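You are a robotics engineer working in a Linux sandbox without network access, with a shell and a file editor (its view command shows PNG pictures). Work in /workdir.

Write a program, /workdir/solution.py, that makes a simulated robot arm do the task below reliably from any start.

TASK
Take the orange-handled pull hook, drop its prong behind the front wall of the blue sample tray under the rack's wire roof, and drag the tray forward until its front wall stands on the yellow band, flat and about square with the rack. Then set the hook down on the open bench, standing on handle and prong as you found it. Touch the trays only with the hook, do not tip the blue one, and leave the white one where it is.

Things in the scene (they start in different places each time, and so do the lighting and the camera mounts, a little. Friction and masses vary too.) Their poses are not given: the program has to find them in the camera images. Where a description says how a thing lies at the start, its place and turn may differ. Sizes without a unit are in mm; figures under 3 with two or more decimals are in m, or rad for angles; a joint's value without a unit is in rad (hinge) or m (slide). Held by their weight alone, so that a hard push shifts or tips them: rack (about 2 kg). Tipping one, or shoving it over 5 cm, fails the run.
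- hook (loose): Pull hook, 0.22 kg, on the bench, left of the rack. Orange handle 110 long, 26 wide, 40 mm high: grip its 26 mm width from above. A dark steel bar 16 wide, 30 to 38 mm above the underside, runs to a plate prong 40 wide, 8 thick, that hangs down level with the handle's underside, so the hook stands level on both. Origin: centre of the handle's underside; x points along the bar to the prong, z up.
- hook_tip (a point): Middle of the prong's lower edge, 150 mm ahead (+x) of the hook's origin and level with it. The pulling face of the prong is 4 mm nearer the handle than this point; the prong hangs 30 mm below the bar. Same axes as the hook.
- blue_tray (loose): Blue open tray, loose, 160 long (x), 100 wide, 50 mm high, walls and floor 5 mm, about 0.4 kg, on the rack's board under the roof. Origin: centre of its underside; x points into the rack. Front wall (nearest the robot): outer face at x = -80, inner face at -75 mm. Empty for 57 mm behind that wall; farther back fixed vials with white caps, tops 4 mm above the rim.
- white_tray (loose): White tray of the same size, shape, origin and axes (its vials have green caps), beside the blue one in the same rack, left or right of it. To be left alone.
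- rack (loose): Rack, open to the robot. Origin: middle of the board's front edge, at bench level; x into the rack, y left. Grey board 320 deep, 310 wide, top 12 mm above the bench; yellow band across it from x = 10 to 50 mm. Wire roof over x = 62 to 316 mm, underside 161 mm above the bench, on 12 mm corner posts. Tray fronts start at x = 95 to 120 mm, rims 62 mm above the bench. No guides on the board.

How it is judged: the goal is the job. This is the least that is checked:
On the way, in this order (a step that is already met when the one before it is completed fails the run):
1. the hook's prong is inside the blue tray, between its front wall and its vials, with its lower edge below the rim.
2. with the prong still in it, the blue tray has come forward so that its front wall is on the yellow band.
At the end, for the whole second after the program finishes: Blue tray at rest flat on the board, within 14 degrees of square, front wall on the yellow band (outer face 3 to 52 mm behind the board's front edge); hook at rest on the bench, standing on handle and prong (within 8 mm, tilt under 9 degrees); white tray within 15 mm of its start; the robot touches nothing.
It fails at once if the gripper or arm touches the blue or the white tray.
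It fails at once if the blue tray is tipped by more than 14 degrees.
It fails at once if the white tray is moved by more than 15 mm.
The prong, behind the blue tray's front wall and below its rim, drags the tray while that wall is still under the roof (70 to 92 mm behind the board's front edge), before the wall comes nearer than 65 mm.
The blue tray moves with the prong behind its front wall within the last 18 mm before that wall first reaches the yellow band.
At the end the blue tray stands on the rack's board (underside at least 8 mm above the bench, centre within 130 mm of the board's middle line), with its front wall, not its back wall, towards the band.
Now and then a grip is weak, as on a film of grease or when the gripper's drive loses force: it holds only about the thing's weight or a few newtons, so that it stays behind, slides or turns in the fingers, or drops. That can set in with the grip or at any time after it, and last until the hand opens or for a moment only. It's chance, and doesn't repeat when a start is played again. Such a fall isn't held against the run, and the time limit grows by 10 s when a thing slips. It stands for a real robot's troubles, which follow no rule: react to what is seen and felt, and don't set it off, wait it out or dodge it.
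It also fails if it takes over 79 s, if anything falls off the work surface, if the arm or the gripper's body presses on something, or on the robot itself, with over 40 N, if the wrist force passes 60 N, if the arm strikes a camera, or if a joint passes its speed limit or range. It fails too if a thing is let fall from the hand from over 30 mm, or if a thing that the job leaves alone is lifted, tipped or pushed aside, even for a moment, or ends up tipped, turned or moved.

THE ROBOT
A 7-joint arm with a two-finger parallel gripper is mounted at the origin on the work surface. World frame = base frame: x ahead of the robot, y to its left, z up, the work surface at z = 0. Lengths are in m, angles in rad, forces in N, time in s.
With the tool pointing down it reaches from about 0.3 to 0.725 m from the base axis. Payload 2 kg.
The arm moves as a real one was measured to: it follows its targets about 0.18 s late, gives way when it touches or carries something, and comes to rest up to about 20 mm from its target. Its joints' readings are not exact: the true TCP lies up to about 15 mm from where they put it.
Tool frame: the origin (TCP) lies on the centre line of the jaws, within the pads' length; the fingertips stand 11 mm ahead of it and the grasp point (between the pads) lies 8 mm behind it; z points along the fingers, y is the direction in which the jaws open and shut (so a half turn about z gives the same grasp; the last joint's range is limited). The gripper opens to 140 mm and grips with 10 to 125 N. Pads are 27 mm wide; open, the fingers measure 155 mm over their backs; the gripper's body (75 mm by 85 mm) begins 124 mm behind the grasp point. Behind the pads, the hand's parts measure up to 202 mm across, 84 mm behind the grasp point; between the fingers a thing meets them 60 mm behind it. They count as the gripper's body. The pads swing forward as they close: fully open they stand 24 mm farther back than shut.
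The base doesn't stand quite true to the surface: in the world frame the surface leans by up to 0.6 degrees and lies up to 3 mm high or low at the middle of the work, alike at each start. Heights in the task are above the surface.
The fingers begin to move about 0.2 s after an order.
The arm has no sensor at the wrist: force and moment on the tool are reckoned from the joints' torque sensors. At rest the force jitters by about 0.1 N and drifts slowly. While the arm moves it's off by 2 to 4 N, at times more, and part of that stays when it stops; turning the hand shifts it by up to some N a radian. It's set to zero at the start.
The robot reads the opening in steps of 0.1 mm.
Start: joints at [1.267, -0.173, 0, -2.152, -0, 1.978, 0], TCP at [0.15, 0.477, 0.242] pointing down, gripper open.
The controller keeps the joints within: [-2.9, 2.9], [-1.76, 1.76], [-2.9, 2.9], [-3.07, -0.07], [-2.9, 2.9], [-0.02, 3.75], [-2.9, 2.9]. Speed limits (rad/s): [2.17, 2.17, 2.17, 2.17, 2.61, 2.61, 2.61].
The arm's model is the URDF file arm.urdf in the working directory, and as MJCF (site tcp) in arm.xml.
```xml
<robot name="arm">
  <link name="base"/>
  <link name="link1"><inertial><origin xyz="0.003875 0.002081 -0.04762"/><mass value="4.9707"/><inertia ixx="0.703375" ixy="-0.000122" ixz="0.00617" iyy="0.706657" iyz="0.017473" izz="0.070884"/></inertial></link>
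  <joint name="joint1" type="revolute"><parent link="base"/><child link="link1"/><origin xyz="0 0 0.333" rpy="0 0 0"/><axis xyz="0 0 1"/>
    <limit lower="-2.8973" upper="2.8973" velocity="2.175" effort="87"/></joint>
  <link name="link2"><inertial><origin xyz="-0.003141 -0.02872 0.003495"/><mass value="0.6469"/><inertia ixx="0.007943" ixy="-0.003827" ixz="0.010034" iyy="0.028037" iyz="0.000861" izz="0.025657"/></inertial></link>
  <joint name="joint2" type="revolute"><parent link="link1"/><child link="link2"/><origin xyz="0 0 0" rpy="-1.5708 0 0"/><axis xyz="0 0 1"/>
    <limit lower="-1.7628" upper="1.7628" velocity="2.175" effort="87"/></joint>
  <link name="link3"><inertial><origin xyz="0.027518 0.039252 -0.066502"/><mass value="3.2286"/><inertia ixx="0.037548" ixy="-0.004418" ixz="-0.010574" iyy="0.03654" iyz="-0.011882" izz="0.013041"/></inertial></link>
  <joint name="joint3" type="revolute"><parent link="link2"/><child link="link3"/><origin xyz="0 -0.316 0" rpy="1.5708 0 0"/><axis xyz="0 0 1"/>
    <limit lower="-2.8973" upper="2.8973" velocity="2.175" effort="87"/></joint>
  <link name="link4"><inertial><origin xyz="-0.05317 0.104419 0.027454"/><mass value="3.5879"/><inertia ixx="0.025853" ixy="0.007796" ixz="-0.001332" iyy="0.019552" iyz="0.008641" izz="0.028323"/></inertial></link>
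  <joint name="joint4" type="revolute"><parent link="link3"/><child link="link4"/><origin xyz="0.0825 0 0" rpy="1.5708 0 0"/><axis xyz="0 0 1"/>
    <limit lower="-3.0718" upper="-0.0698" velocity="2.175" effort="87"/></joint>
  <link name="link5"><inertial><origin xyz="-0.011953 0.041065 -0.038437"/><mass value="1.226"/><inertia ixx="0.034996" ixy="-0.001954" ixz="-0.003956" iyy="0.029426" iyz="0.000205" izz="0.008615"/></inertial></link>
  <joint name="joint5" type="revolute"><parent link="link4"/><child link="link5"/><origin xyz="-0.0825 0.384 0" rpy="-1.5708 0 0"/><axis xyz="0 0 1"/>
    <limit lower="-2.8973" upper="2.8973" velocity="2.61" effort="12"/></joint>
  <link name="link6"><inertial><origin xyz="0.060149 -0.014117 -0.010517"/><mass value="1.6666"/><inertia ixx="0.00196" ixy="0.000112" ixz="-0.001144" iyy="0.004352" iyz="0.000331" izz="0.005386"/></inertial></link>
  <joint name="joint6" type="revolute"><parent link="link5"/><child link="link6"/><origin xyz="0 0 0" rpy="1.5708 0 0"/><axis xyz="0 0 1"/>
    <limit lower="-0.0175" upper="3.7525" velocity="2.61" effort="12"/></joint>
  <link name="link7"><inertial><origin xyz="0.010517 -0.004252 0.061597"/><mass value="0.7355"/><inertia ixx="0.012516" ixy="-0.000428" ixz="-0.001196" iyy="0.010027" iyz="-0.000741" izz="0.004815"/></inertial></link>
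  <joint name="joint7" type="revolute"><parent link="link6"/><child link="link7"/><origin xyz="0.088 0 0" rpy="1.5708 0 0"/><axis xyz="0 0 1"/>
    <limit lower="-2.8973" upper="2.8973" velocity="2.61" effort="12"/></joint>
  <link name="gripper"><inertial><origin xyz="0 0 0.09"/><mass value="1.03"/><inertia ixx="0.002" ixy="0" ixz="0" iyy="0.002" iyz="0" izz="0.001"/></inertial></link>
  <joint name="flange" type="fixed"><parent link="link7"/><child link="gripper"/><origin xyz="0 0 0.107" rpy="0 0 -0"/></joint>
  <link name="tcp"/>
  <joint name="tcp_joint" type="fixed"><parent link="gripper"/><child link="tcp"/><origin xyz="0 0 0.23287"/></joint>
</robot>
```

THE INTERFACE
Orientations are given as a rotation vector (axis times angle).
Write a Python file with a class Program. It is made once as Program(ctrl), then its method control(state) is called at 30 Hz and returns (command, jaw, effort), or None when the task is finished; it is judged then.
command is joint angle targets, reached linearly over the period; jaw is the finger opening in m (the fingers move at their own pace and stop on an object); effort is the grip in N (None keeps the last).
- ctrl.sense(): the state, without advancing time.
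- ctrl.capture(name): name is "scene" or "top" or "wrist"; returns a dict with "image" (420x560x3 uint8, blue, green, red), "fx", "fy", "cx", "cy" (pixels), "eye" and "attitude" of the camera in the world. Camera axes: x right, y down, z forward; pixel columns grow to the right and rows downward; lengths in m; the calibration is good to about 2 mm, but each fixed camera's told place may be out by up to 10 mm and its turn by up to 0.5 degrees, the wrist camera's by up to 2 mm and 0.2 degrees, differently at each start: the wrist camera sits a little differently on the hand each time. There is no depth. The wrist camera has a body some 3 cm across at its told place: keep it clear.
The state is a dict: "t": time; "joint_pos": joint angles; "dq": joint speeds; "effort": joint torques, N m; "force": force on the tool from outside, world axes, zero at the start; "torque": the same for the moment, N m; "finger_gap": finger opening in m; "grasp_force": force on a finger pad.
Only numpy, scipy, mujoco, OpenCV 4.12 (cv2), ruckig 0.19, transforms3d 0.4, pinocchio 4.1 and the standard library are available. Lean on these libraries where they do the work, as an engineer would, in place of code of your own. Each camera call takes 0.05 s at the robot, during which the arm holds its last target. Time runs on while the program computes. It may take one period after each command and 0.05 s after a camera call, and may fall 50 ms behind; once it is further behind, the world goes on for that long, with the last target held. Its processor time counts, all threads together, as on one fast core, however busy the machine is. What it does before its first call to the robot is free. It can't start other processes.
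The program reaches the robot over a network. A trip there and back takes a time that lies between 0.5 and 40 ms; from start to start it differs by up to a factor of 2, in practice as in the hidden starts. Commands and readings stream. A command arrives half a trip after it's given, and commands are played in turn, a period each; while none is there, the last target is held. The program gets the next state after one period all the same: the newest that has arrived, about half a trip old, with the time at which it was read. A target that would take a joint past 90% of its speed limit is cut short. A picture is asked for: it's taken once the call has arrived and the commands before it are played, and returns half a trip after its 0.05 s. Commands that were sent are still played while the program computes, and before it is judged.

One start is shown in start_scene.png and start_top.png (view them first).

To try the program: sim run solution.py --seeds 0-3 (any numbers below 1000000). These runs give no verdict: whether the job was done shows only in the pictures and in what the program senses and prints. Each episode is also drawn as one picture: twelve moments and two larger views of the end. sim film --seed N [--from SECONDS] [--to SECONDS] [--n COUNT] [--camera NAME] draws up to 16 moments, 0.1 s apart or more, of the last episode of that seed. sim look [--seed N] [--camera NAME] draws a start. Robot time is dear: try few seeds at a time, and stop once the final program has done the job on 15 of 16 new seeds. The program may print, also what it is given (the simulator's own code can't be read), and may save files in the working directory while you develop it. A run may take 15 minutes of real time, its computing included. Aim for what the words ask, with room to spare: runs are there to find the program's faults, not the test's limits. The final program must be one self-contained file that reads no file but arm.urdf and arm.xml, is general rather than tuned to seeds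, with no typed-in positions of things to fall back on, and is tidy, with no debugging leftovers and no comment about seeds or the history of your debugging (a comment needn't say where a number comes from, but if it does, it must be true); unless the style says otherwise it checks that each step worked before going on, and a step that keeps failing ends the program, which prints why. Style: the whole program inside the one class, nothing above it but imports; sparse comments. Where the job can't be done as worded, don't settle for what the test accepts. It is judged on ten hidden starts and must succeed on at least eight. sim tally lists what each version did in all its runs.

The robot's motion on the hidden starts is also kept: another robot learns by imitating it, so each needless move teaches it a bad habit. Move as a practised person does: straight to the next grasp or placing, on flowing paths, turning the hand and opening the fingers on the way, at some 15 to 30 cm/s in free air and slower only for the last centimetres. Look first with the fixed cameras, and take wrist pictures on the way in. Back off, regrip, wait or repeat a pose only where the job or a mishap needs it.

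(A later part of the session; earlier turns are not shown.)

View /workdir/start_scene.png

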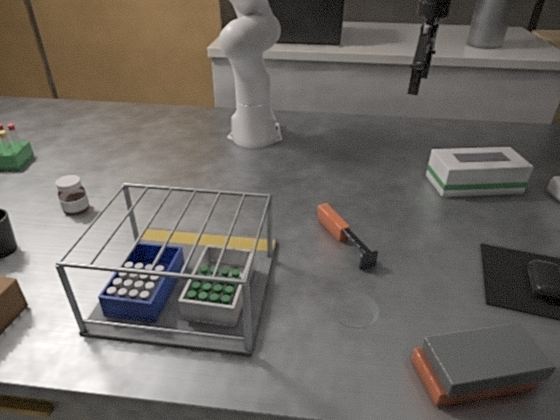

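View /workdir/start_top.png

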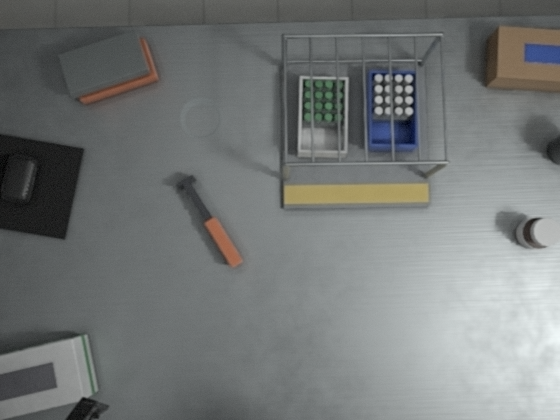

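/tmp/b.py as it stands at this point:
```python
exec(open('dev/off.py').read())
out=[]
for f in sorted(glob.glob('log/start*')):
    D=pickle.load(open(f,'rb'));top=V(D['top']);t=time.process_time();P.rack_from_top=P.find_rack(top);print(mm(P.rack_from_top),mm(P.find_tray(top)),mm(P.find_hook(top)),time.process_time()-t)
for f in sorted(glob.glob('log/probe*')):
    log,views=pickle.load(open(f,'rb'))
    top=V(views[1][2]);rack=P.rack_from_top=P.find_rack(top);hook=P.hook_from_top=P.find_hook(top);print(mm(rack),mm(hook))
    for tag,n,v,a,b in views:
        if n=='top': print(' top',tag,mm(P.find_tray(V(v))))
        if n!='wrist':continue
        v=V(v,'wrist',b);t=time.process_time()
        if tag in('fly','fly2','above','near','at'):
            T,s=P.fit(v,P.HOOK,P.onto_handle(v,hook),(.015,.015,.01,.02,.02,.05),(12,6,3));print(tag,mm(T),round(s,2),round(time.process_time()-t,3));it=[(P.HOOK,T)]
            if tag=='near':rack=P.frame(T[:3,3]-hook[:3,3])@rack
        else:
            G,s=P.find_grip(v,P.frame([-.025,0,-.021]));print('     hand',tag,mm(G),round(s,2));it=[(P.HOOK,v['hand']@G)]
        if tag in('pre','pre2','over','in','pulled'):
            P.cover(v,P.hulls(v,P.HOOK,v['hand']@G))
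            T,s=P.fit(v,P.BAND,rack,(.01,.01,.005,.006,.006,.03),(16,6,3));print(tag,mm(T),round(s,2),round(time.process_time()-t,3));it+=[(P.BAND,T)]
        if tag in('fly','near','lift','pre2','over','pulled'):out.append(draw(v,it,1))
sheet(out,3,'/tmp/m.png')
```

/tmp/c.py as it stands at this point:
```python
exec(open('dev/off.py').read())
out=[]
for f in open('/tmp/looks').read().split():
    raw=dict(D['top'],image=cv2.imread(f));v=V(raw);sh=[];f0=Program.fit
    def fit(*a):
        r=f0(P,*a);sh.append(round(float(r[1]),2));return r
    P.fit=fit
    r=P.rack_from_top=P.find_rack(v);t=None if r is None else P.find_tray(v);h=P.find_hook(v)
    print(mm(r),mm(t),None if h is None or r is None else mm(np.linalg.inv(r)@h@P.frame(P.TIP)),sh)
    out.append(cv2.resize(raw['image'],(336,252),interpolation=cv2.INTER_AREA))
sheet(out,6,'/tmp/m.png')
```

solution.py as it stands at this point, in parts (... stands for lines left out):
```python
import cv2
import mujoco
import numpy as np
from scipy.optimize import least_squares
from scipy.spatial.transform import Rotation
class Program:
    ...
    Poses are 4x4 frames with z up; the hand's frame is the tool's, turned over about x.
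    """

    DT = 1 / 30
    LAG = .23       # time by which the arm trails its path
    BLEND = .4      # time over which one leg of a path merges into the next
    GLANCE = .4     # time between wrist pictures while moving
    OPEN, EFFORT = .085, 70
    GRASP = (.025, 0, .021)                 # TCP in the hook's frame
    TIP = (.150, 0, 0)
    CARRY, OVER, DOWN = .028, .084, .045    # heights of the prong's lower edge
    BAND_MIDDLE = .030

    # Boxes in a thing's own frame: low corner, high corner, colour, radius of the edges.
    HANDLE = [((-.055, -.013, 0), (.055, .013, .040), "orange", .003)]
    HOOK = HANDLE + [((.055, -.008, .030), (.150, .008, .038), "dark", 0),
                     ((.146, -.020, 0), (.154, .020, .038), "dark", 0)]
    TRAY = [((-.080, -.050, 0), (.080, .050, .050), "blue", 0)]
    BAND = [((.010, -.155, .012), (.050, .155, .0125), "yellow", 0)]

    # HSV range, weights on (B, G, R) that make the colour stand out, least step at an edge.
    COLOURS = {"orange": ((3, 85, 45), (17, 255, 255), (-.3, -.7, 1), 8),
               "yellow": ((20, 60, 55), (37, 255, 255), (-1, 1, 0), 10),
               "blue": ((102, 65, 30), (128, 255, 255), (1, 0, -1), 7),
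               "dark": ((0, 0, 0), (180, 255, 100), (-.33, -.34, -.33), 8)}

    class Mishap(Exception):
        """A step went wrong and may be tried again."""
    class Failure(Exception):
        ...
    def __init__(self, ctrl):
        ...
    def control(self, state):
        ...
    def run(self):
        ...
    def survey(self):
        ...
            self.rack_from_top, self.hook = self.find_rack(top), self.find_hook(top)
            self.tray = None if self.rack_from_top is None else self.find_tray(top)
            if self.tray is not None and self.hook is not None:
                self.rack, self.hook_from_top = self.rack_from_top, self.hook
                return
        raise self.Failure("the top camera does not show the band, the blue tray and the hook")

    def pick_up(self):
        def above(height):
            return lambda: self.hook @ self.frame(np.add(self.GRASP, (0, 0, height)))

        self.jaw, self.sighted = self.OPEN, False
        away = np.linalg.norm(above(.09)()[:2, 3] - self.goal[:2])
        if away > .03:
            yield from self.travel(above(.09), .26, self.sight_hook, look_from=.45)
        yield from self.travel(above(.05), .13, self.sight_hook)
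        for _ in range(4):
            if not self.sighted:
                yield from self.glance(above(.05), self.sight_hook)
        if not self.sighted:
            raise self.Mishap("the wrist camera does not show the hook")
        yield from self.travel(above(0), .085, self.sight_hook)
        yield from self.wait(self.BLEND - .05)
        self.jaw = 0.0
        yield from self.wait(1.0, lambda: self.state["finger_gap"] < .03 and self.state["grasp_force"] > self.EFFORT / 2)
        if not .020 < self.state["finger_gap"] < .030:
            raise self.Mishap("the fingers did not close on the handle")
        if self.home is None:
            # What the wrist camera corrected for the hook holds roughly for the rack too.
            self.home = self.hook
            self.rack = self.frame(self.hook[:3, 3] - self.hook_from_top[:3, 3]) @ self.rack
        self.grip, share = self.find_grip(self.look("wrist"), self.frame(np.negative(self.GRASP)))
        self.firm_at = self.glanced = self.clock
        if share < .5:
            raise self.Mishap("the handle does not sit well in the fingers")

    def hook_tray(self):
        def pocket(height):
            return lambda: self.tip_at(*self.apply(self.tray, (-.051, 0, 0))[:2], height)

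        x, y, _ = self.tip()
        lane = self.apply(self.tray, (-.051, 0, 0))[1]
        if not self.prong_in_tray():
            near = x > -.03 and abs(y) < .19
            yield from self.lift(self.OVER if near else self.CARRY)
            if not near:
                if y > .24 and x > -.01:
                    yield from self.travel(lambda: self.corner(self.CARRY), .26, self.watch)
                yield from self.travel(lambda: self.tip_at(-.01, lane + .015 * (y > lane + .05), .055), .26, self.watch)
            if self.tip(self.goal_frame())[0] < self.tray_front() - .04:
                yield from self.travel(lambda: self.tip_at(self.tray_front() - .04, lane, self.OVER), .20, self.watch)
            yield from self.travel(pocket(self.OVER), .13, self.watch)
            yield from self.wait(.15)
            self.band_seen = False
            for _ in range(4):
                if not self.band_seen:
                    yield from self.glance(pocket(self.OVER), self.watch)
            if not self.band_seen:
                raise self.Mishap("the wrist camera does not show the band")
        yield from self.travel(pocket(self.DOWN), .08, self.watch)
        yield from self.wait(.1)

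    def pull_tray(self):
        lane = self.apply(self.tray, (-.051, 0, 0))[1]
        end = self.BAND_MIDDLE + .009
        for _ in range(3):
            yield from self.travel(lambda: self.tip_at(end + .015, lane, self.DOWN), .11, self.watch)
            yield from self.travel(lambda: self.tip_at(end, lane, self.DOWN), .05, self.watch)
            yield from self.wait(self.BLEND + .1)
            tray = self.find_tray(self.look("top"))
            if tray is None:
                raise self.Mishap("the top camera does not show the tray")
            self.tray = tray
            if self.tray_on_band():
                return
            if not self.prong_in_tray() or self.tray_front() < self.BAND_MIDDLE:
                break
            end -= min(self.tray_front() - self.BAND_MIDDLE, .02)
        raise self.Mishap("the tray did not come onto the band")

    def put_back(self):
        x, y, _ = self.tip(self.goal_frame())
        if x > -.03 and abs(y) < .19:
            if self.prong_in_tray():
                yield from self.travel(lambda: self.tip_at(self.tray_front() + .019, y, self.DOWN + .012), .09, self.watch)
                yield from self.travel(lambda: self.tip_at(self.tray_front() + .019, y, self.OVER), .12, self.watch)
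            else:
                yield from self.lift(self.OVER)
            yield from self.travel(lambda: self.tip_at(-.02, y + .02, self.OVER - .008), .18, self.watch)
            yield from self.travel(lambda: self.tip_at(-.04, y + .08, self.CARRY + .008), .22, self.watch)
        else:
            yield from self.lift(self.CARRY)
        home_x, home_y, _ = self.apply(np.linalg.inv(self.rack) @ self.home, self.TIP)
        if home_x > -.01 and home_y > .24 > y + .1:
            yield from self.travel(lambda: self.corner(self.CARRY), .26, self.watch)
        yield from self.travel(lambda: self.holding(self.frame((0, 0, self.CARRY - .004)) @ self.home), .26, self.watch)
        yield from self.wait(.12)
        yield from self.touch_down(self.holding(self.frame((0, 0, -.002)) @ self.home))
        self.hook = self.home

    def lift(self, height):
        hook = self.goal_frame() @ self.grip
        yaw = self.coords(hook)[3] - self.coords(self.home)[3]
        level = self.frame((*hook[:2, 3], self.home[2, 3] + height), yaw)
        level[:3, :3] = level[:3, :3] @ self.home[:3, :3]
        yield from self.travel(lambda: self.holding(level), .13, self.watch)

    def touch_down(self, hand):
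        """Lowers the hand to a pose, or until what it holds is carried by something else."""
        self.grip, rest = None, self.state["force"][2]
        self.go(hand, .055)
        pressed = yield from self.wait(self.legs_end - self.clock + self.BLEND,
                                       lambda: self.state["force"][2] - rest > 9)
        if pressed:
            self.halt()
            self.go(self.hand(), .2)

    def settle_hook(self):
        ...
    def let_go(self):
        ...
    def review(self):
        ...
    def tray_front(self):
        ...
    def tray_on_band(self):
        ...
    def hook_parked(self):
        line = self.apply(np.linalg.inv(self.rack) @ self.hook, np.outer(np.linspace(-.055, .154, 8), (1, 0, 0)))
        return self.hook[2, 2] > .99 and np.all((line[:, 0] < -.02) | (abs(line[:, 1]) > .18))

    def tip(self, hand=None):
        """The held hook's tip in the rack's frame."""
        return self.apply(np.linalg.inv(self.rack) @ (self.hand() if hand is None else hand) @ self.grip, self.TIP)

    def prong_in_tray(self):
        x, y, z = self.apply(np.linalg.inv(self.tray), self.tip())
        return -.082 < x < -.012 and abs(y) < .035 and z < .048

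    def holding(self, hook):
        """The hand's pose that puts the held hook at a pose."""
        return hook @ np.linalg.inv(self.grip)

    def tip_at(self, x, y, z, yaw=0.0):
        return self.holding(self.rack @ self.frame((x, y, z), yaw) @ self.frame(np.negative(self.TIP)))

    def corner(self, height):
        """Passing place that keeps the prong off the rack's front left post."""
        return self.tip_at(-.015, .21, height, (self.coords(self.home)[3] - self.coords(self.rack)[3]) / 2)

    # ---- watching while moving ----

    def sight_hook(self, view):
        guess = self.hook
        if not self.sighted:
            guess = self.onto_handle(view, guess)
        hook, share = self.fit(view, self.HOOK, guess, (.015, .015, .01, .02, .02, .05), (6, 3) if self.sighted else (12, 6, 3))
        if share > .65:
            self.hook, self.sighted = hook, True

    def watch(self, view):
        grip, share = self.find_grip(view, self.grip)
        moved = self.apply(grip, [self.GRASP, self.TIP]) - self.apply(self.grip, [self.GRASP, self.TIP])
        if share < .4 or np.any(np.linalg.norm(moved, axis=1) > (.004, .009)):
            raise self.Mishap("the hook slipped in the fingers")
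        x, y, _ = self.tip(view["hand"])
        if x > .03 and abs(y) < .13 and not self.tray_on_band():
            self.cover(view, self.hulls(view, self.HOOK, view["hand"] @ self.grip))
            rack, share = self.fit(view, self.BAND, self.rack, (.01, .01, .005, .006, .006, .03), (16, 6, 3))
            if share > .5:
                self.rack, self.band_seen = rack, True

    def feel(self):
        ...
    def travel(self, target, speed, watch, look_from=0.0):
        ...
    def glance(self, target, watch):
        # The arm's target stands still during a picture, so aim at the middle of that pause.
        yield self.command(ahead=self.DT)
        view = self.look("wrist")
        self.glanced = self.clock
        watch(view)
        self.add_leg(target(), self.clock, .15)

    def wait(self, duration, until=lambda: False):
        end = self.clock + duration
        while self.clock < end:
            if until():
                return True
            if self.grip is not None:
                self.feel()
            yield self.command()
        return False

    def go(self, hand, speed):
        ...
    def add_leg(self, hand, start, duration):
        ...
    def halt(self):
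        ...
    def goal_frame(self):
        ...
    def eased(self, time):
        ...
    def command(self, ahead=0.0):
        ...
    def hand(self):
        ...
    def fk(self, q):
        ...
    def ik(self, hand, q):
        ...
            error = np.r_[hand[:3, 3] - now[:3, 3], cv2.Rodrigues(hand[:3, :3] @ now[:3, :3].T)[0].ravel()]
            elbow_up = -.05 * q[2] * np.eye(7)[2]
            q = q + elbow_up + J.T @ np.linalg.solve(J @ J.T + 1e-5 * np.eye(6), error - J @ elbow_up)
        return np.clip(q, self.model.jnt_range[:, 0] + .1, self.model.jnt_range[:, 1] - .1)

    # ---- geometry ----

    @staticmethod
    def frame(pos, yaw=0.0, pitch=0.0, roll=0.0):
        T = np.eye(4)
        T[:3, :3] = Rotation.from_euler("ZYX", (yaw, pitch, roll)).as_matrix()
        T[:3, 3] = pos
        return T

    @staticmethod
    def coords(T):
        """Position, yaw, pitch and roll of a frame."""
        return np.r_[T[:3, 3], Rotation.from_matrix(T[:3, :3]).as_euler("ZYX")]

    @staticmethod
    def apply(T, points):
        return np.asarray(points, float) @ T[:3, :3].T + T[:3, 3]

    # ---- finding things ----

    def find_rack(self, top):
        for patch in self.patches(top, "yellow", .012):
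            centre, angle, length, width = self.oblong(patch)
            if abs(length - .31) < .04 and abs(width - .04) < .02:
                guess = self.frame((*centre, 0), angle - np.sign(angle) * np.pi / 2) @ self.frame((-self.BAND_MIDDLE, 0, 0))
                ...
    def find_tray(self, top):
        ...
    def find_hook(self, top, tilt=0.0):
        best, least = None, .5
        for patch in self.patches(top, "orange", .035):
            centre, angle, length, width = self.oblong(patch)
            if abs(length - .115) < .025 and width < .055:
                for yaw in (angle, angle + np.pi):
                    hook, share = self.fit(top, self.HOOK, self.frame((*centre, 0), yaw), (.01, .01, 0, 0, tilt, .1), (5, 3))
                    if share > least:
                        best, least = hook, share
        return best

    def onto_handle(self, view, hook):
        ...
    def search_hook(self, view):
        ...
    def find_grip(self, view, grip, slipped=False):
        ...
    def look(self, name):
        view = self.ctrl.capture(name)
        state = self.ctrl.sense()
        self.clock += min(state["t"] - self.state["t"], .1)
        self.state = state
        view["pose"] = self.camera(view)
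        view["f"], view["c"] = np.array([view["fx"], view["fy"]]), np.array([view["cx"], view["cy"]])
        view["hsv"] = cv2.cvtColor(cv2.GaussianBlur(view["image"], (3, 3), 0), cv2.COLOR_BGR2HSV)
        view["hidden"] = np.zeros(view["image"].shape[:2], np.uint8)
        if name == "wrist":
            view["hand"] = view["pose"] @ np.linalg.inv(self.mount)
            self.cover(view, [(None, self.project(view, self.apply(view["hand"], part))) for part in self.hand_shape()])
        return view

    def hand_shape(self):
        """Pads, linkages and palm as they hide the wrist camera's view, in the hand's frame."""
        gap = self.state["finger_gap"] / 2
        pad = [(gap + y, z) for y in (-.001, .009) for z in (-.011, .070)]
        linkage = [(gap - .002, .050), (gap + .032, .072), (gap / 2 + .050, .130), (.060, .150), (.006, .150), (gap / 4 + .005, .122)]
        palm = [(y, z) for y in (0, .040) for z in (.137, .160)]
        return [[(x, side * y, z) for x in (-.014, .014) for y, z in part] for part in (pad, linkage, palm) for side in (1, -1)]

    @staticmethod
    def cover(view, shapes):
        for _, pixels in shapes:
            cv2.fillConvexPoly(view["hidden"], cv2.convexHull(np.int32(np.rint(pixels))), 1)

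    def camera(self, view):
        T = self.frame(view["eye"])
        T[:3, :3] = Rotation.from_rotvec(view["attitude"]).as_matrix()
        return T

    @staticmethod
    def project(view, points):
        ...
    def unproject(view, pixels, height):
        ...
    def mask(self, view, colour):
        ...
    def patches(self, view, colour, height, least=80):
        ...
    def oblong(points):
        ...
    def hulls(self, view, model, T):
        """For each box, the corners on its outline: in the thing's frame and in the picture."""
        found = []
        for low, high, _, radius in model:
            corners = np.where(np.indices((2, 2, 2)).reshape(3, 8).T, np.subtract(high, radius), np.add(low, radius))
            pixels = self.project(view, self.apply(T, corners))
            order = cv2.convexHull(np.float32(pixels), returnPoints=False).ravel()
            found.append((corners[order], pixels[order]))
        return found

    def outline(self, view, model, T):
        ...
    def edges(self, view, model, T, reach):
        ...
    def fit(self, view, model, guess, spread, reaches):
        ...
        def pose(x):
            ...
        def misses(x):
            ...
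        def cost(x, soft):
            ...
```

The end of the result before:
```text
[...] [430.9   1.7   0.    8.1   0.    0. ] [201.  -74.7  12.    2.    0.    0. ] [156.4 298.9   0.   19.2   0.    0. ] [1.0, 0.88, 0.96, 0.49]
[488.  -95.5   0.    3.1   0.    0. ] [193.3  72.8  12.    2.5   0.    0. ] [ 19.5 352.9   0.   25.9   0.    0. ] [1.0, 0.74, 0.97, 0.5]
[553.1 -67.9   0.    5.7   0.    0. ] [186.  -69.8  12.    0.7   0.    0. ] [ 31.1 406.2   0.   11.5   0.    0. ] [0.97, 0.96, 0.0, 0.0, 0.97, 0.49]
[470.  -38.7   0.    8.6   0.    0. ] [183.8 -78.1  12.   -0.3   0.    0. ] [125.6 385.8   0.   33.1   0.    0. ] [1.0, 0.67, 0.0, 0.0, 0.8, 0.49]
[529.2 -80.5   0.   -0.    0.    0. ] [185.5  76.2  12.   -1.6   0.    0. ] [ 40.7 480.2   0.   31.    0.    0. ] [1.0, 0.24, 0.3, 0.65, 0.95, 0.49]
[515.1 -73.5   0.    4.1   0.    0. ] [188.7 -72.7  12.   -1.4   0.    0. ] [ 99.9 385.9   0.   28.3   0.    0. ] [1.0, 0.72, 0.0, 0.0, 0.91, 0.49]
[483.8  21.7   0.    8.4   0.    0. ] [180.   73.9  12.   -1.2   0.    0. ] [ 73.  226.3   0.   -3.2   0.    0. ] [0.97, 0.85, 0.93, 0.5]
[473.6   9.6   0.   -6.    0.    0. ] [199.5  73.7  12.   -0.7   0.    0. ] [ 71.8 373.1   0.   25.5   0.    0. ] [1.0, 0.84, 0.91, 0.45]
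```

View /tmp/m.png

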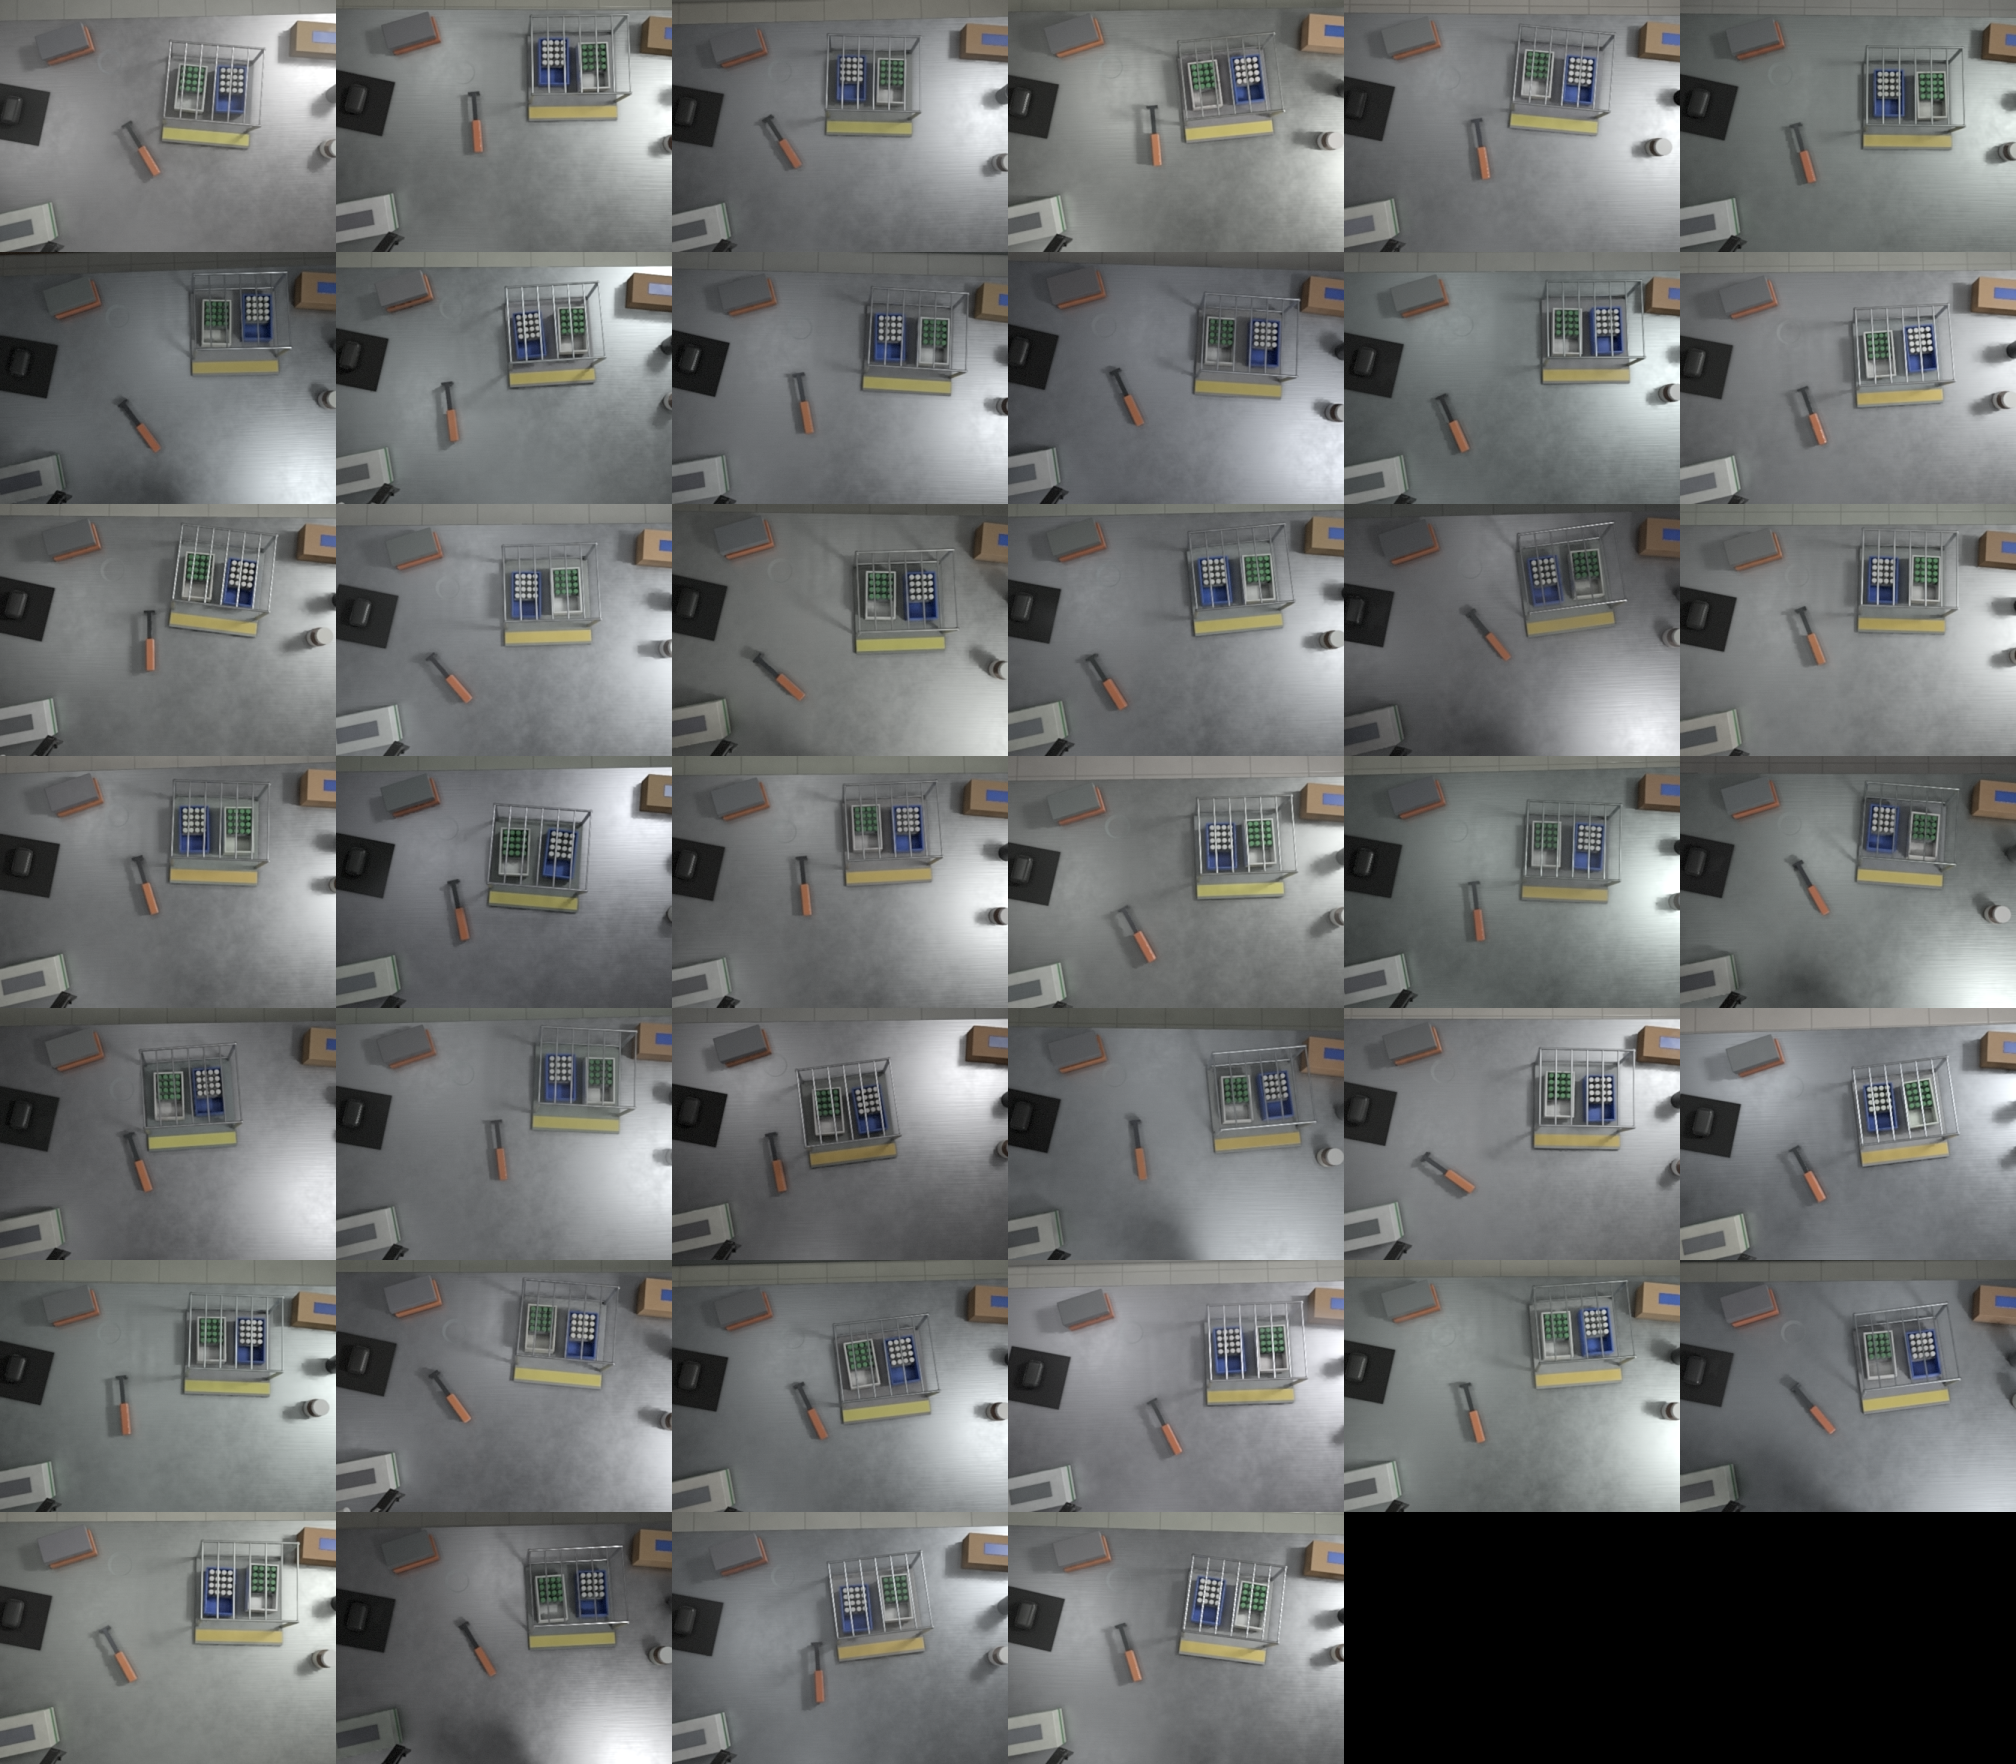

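```bash
cd /workdir; cat > dev/drop.py <<'E'
import mujoco,numpy as np
from multiprocessing import Pool
def trial(a):
    h,v,seed=a;r=np.random.default_rng(seed);mu=r.uniform(.3,.9);w=r.uniform(.25,1)
    mb,mp=.07*w*.55+.02,.07*w*.45+.015
    xml=f'''<mujoco><option timestep=".001" cone="elliptic" impratio="10" integrator="implicitfast" noslip_iterations="2"/><default><geom solref=".005 1"/></default><worldbody>
    <geom type="plane" size="2 2 .1" friction="{mu}" priority="1"/>
    <body pos="0 0 {h}"><freejoint/><geom type="box" size=".055 .013 .02" pos="0 0 .02" mass="{.22-mb-mp}"/><geom type="box" size=".0475 .008 .004" pos=".1025 0 .034" mass="{mb}"/><geom type="box" size=".004 .02 .019" pos=".15 0 .019" mass="{mp}"/></body>
    <body pos=".025 0 {h+.010}" gravcomp="1"><joint name="y" type="slide" axis="0 1 0"/><geom size=".01" pos="0 0 .2" mass="5"/>
    <body gravcomp="1"><joint name="a" type="slide" axis="0 -1 0" range="-.02 .013" damping="40"/><geom name="a" type="box" size=".0135 .004 .033" pos="0 .017 .033" mass=".1" priority="2" condim="4"/></body>
    <body gravcomp="1"><joint name="b" type="slide" axis="0 1 0" range="-.02 .013" damping="40"/><geom name="b" type="box" size=".0135 .004 .033" pos="0 -.017 .033" mass=".1" priority="2" condim="4"/></body></body>
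    </worldbody><equality><joint joint1="a" joint2="b" solref=".003 1"/></equality><actuator><velocity joint="y" kv="1500"/><motor joint="a"/><motor joint="b"/></actuator></mujoco>'''
    m=mujoco.MjModel.from_xml_string(xml);d=mujoco.MjData(m);grease=seed%2;cap=2.16*r.uniform(.5,1.3);react=r.uniform(.35,.8)
    for i in range(2200):
        t=i*.001;d.ctrl[0]=v*np.clip(t/.3,0,1)*np.clip(1-(t-.4-react)/.2,0,1);N=20
        if t>.4:
            if grease:
                for g in'ab':m.geom(g).friction[:2]=cap/40,cap/40*.005
            else:N=cap/2
        d.ctrl[1:]=N if t<1.7 else -5
        mujoco.mj_step(m,d)
    return abs(d.xmat[1][7])>.6
if __name__=='__main__':
    with Pool(4) as P:
        for v in(.1,.18,.26):
            print(v,[(h,int(sum(P.map(trial,[(h/1000,v,s) for s in range(40)])))) for h in(10,15,20,28,40,60,84)],flush=True)
E
python dev/drop.py
```

```text
0.1 [(10, 0), (15, 0), (20, 0), (28, 2), (40, 2), (60, 1), (84, 2)]
0.18 [(10, 0), (15, 0), (20, 0), (28, 4), (40, 1), (60, 0), (84, 2)]
0.26 [(10, 0), (15, 0), (20, 0), (28, 8), (40, 1), (60, 0), (84, 2)]
```

```bash
cd /workdir; python - <<'E'
s=open('solution.py').read()
def between(a,b,new):
    global s
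    i=s.index(a);j=s.index(b,i);s=s[:i]+new+s[j:]
def rep(a,b):
    global s
    assert s.count(a)==1,a;s=s.replace(a,b)
between('    OPEN, EFFORT','    # Boxes in','''    CRUISE = .24
    OPEN, EFFORT = .085, 70
    GRASP = (.025, 0, .021)     # TCP in the hook's frame
    TIP = (.150, 0, 0)          # in the hook's frame
    POCKET = (-.051, 0, 0)      # where the prong goes, in the tray's frame
    BAND_MIDDLE = .030
    # Heights of the prong's lower edge. Carried low, a hook that slides down stays upright between the pads.
    CARRY, OVER, DOWN = .018, .084, .045

''')
between('    def pick_up','    def touch_down','''    def pick_up(self):
        # A tray that stands deep needs a grip farther back, to keep the hand clear of the roof.
        grasp = np.subtract(self.GRASP, (np.clip(self.tray_front() - .123, 0, .045), 0, 0))

        def above(height):
            return lambda: self.hook @ self.frame(grasp + (0, 0, height))

        self.jaw, self.sighted, self.lie = self.OPEN, False, self.coords(self.hook)[4:]
        if np.linalg.norm(above(.09)()[:2, 3] - self.goal[:2]) > .03:
            yield from self.travel(above(.09), self.CRUISE, self.sight_hook, look_from=.55)
        yield from self.travel(above(.05), .13, self.sight_hook)
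        yield from self.confirm(above(.05), self.sight_hook, "the wrist camera does not show the hook")
        yield from self.travel(above(0), .085, self.sight_hook)
        yield from self.wait(self.BLEND - .05)
        self.jaw = 0.0
        yield from self.wait(.8, lambda: self.state["finger_gap"] < .03 and self.state["grasp_force"] > self.EFFORT / 2)
        if not .020 < self.state["finger_gap"] < .030:
            raise self.Mishap("the fingers did not close on the handle")
        if self.home is None:
            # What the wrist camera corrected for the hook holds roughly for the rack too.
            self.home = self.hook
            self.rack = self.frame(self.hook[:3, 3] - self.hook_from_top[:3, 3]) @ self.rack
        grip, share = self.find_grip(self.look("wrist"), self.frame(-grasp))
        if share < .5:
            raise self.Mishap("the handle does not sit well in the fingers")
        self.grip, self.firm_at, self.glanced = grip, self.clock, self.clock

    def hook_tray(self):
        deep, lane, _ = self.apply(self.tray, self.POCKET)
        if not self.prong_in_tray():
            x, y, _ = self.tip()
            if self.at_rack():
                yield from self.lift(self.OVER, .12)
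            else:
                yield from self.lift(self.CARRY, .06)
                if x > -.02:
                    yield from self.carry(self.corner(), self.CRUISE)
                yield from self.carry((-.025, lane + np.clip(y - lane, -.02, .02), self.CARRY + .003), self.CRUISE)
            if self.tip(self.goal_frame())[0] < deep - .07:
                yield from self.carry((deep - .07, lane, self.OVER), .19)
            yield from self.carry((deep, lane, self.OVER), .13)
            self.sighted = False
            yield from self.wait(.1)
            yield from self.confirm(lambda: self.tip_at(deep, lane, self.OVER), self.watch,
                                    "the wrist camera does not show the band")
        yield from self.carry((deep, lane, self.DOWN), .08)
        yield from self.wait(.1)

    def pull_tray(self):
        lane = self.apply(self.tray, self.POCKET)[1]
        end = self.BAND_MIDDLE + .008
        yield from self.carry((end + .012, lane, self.DOWN), .11)
        yield from self.carry((end, lane, self.DOWN), .06)
        yield from self.wait(self.BLEND)
        tray = self.find_tray(self.look("top"))
        if tray is None:
            raise self.Mishap("the top camera does not show the tray")
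        self.tray = tray
        if not self.tray_on_band():
            raise self.Mishap("the tray did not come onto the band")

    def put_back(self):
        x, y, _ = self.tip(self.goal_frame())
        if self.prong_in_tray():
            free = self.tray_front() + .017
            yield from self.carry((free, y, self.DOWN + .012), .08)
            yield from self.carry((free, y, self.OVER), .11)
        else:
            yield from self.lift(self.OVER if x > self.tray_front() else self.CARRY + .012 * self.at_rack(), .08)
        if x > self.tray_front() and self.at_rack():
            yield from self.carry((self.tray_front() - .022, y, self.OVER - .002), .16)
        if self.at_rack():
            yield from self.carry((-.025, y + .025, self.CARRY + .003), .18)
        if self.apply(np.linalg.inv(self.rack) @ self.home, self.TIP)[0] > -.02 and y < .17:
            yield from self.carry(self.corner(), self.CRUISE)
        yield from self.travel(lambda: self.holding(self.frame((0, 0, self.CARRY)) @ self.home), self.CRUISE, self.watch)
        yield from self.wait(.2)
        yield from self.touch_down(self.holding(self.frame((0, 0, -.002)) @ self.home))
        self.hook = self.home

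    def lift(self, height, speed):
        x, y, _, yaw = self.coords(self.goal_frame() @ self.grip)[:4]
        level = self.frame((x, y, self.home[2, 3] + height), yaw, *self.coords(self.home)[4:])
        yield from self.travel(lambda: self.holding(level), speed, self.watch)

    def carry(self, place, speed):
        yield from self.travel(lambda: self.tip_at(*place), speed, self.watch)

''')
rep('''    def prong_in_tray''','''    def at_rack(self):
        x, y, _ = self.tip()
        return x > -.012 and abs(y) < .18

    def prong_in_tray''')
rep('(abs(line[:, 1]) > .18))','(abs(line[:, 1]) > .17))')
between('        """Passing place','    def watch','''        """Passing place that keeps the prong off the rack's front left post."""
        return -.02, .19, self.CARRY + .003, (self.coords(self.home)[3] - self.coords(self.rack)[3]) / 2

    # ---- watching while moving ----

    def sight_hook(self, view):
        guess = self.frame(self.hook[:3, 3], self.coords(self.hook)[3], *self.lie)
        spread = (.015, .015, .01, .002, .006, .05)
        hook, share = self.fit(view, self.HOOK, guess, spread, (8, 5, 3))
        if share < .85:
            other = self.fit(view, self.HOOK, self.onto_handle(view, guess), spread, (12, 6, 3))
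            hook, share = max((hook, share), other, key=lambda found: found[1])
        if share > .55:
            self.hook = hook
            self.sighted = np.linalg.norm(self.apply(hook, self.GRASP)[:2] - view["hand"][:2, 3]) < .06

''')
rep('def corner(self, height)','def corner(self)')
rep('if x > .03 and abs(y) < .13 and not self.tray_on_band():','if x > -.02 and abs(y) < .12 and not self.tray_on_band():')
rep('self.rack, self.band_seen = rack, True','self.rack, self.sighted = rack, True')
rep('''    def wait(self, duration''','''    def confirm(self, target, watch, complaint):
        """Goes on only once a wrist picture has shown what the hand is making for."""
        for _ in range(5):
            if not self.sighted:
                yield from self.glance(target, watch)
        if not self.sighted:
            raise self.Mishap(complaint)

    def wait(self, duration''')
rep('''            self.cover(view, [(None, self.project(view, self.apply(view["hand"], part))) for part in self.hand_shape()])
        return view
''','''            self.cover(view, view["hand"], self.fingers())
        else:
            self.cover(view, self.hand(), [self.corners(*box) for box in self.WRIST])
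        return view
''')
rep('def hand_shape(self)','def fingers(self)')
between('    @staticmethod\n    def cover','    def camera','''    def cover(self, view, T, shapes):
        for points in shapes:
            pixels = np.int32(np.rint(self.project(view, self.apply(T, points))))
            cv2.fillConvexPoly(view["hidden"], cv2.convexHull(pixels), 1)

''')
rep('self.cover(view, self.hulls(view, self.HOOK, view["hand"] @ self.grip))','self.cover(view, view["hand"] @ self.grip, [self.corners(*box[:2]) for box in self.HOOK])')
rep('corners = np.where(np.indices((2, 2, 2)).reshape(3, 8).T, np.subtract(high, radius), np.add(low, radius))','corners = self.corners(np.add(low, radius), np.subtract(high, radius))')
rep('''    # ---- finding things ----''','''    @staticmethod
    def corners(low, high):
        return np.where(np.indices((2, 2, 2)).reshape(3, 8).T, high, low)

    # ---- finding things ----''')
rep('''"yellow", 0)]
''','''"yellow", 0)]
    # What the gripper and the wrist above it hide from the top camera.
    WRIST = [((-.025, -.06, .04), (.025, .06, .23)), ((-.15, -.06, .25), (.055, .06, .44))]
''')
rep('best, least = None, .5\n','best, least = None, .52\n')
open('solution.py','w').write(s)
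E
cat > /tmp/c.py <<'E'
__name__='x';exec(open('dev/show.py').read())
out=[]
for f in sorted(glob.glob('log/probe*')):
    log,views=load(f);P.rack_from_top=P.find_rack(V(views[1][2],'top',views[1][4]))
    for tag,n,v,a,b in views:
        if n=='top' and tag in('over','in','pulled'):
            v=V(v,'top',b);T=P.find_tray(v);print(tag,mm(T));out.append(draw(v,[(P.TRAY,P.rack_from_top@T)],2)[60:620,450:1100])
sheet(out,3,'/tmp/m.png')
E
python /tmp/c.py
```

View /tmp/m.png

```text
over [192.   75.9  12.    1.7   0.    0. ]
in [192.1  76.   12.    1.6   0.    0. ]
pulled [101.2  70.8  12.   -0.    0.    0. ]
over [190.4  66.4  12.   -0.7   0.    0. ]
in [190.5  66.   12.   -0.6   0.    0. ]
pulled [99.9 63.2 12.   0.8  0.   0. ]
```

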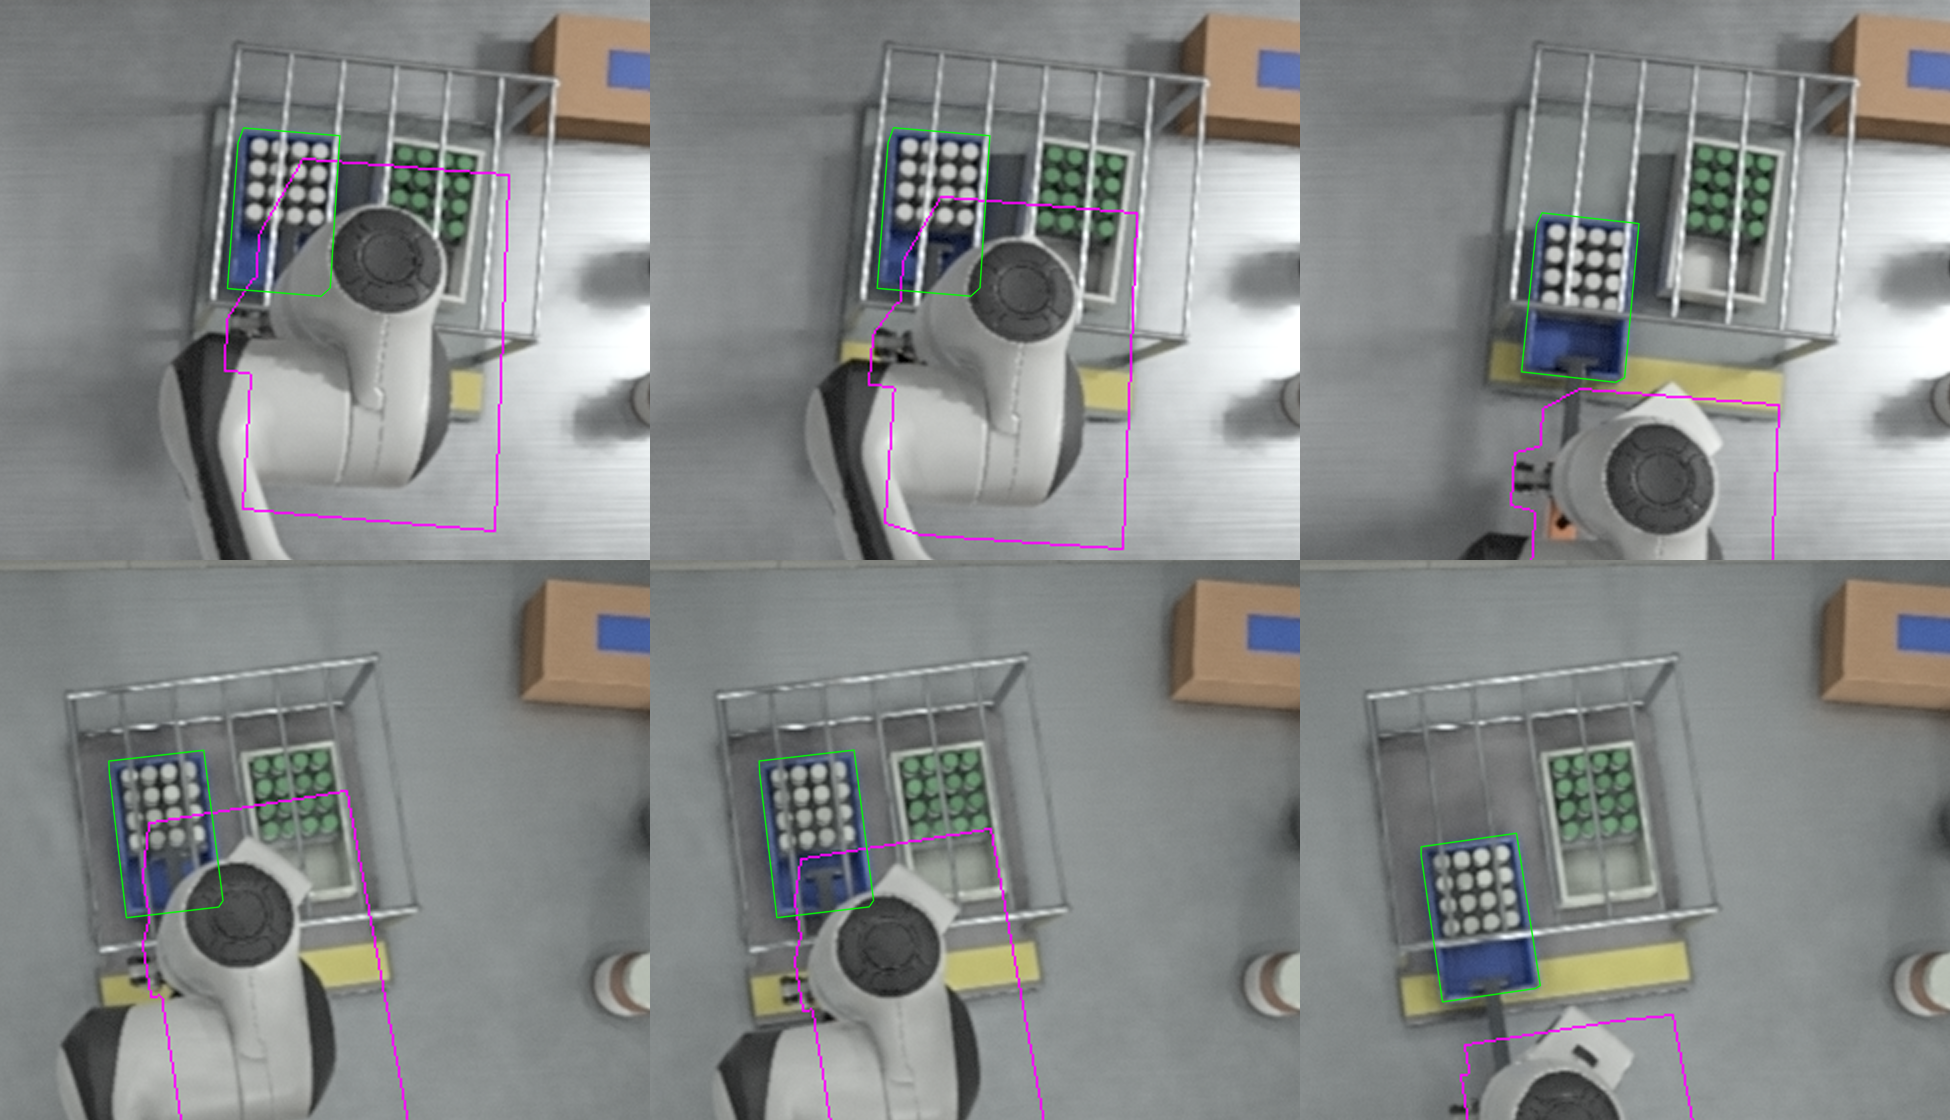

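```bash
cd /workdir; sed -i 's/((-.15, -.06, .25), (.055, .06, .44))/((-.15, -.045, .25), (.04, .045, .44))/' solution.py
cat > dev/fault.py <<'E'
    cfg=None;t0=None;pre=None
    def inject(s,state,out):
        import os,json
        if s.cfg is None:
            s.cfg={}
            for f in sorted(os.listdir('dev/q')):
                try: os.rename('dev/q/'+f,'dev/done_'+f)
                except OSError: continue
                s.cfg=json.load(open('dev/done_'+f));os.remove('dev/done_'+f);print(s.cfg);break
        c=s.cfg
        if not c or out is None: return out
        if s.t0 is None and s.L and s.grip is not None and c['stage'] in s.L[-1]['stage']:
            x,y,z=s.tip()*1000
            if eval(c['when']): s.t0=state['t'];print('fault at',round(s.t0,2),np.round([x,y,z]))
        if s.t0 is not None and out[1]>.05: c['dur']=0
        if s.t0 is not None and state['t']<s.t0+c['dur']: return out[0],c.get('jaw',.0265),out[2]
        return out
    def feel(s):
        if s.cfg and s.cfg.get('grease'): s.state=dict(s.state,grasp_force=70.)
        super().feel()
E
cat > dev/go.sh <<'E'
cd /workdir; cat solution.py dev/tail.py dev/fault.py > dev/run.py; sim run dev/run.py --seeds $1
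E
mkdir -p dev/q
echo '{"stage":"hook_tray","when":"y<250","dur":9,"grease":1}' > dev/q/a
echo '{"stage":"hook_tray","when":"x>50 and abs(y)<100","dur":9,"grease":1}' > dev/q/b
echo '{"stage":"pull_tray","when":"x<125","dur":9,"grease":1}' > dev/q/c
echo '{"stage":"put_back","when":"z>60","dur":0.2,"grease":1}' > dev/q/d
sh dev/go.sh 100,102,103,105
```

```text
seed 100: ran (19.14 s, 0.06 s of it while the program computed)
  peaks (forces smoothed over 0.04 s; joint_speed as a share of its limit): {'wrist_N': 7.92, 'joint_speed': 0.41}
  printed:
    {'stage': 'put_back', 'when': 'z>60', 'dur': 0.2, 'grease': 1}
    fault at 9.41 [ 51. -74.  66.]
    9.9 s: the hook left the fingers
    14.8 s: the hook slipped in the fingers
    Done: the tray's front wall is 28 mm behind the board's edge.
    log/run_1799220822100061280.pkl
seed 102: ran (25.42 s, 0.14 s of it while the program computed)
  peaks (forces smoothed over 0.04 s; joint_speed as a share of its limit): {'wrist_N': 10.16, 'joint_speed': 0.43}
  printed:
    {'stage': 'hook_tray', 'when': 'x>50 and abs(y)<100', 'dur': 9, 'grease': 1}
    fault at 5.86 [54. 67. 73.]
    6.3 s: the hook slipped in the fingers
    12.4 s: the hook slipped in the fingers
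    Done: the tray's front wall is 25 mm behind the board's edge.
    log/run_1799220820434650299.pkl
seed 103: ran (28.21 s, 0.07 s of it while the program computed)
  peaks (forces smoothed over 0.04 s; joint_speed as a share of its limit): {'wrist_N': 9.97, 'joint_speed': 0.44}
  printed:
    {'stage': 'pull_tray', 'when': 'x<125', 'dur': 9, 'grease': 1}
    fault at 8.28 [123. -84.  37.]
    9.2 s: the tray did not come onto the band
    14.8 s: the hook slipped in the fingers
    Done: the tray's front wall is 28 mm behind the board's edge.
    log/run_1799220823234886991.pkl
seed 105: ran (19.96 s)
  peaks (forces smoothed over 0.04 s; joint_speed as a share of its limit): {'wrist_N': 17.28, 'joint_speed': 0.4}
  printed:
    {'stage': 'hook_tray', 'when': 'y<250', 'dur': 9, 'grease': 1}
    fault at 4.79 [  6. 246.  16.]
    5.6 s: the hook slipped in the fingers
    Done: the tray's front wall is 28 mm behind the board's edge.
    log/run_1799220821684002212.pkl
seed 100 drawn, picture: /workdir/pics/film_13_100.png
seed 102 drawn, picture: /workdir/pics/film_13_102.png
seed 103 drawn, picture: /workdir/pics/film_13_103.png
seed 105 drawn, picture: /workdir/pics/film_13_105.png
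4 run
```

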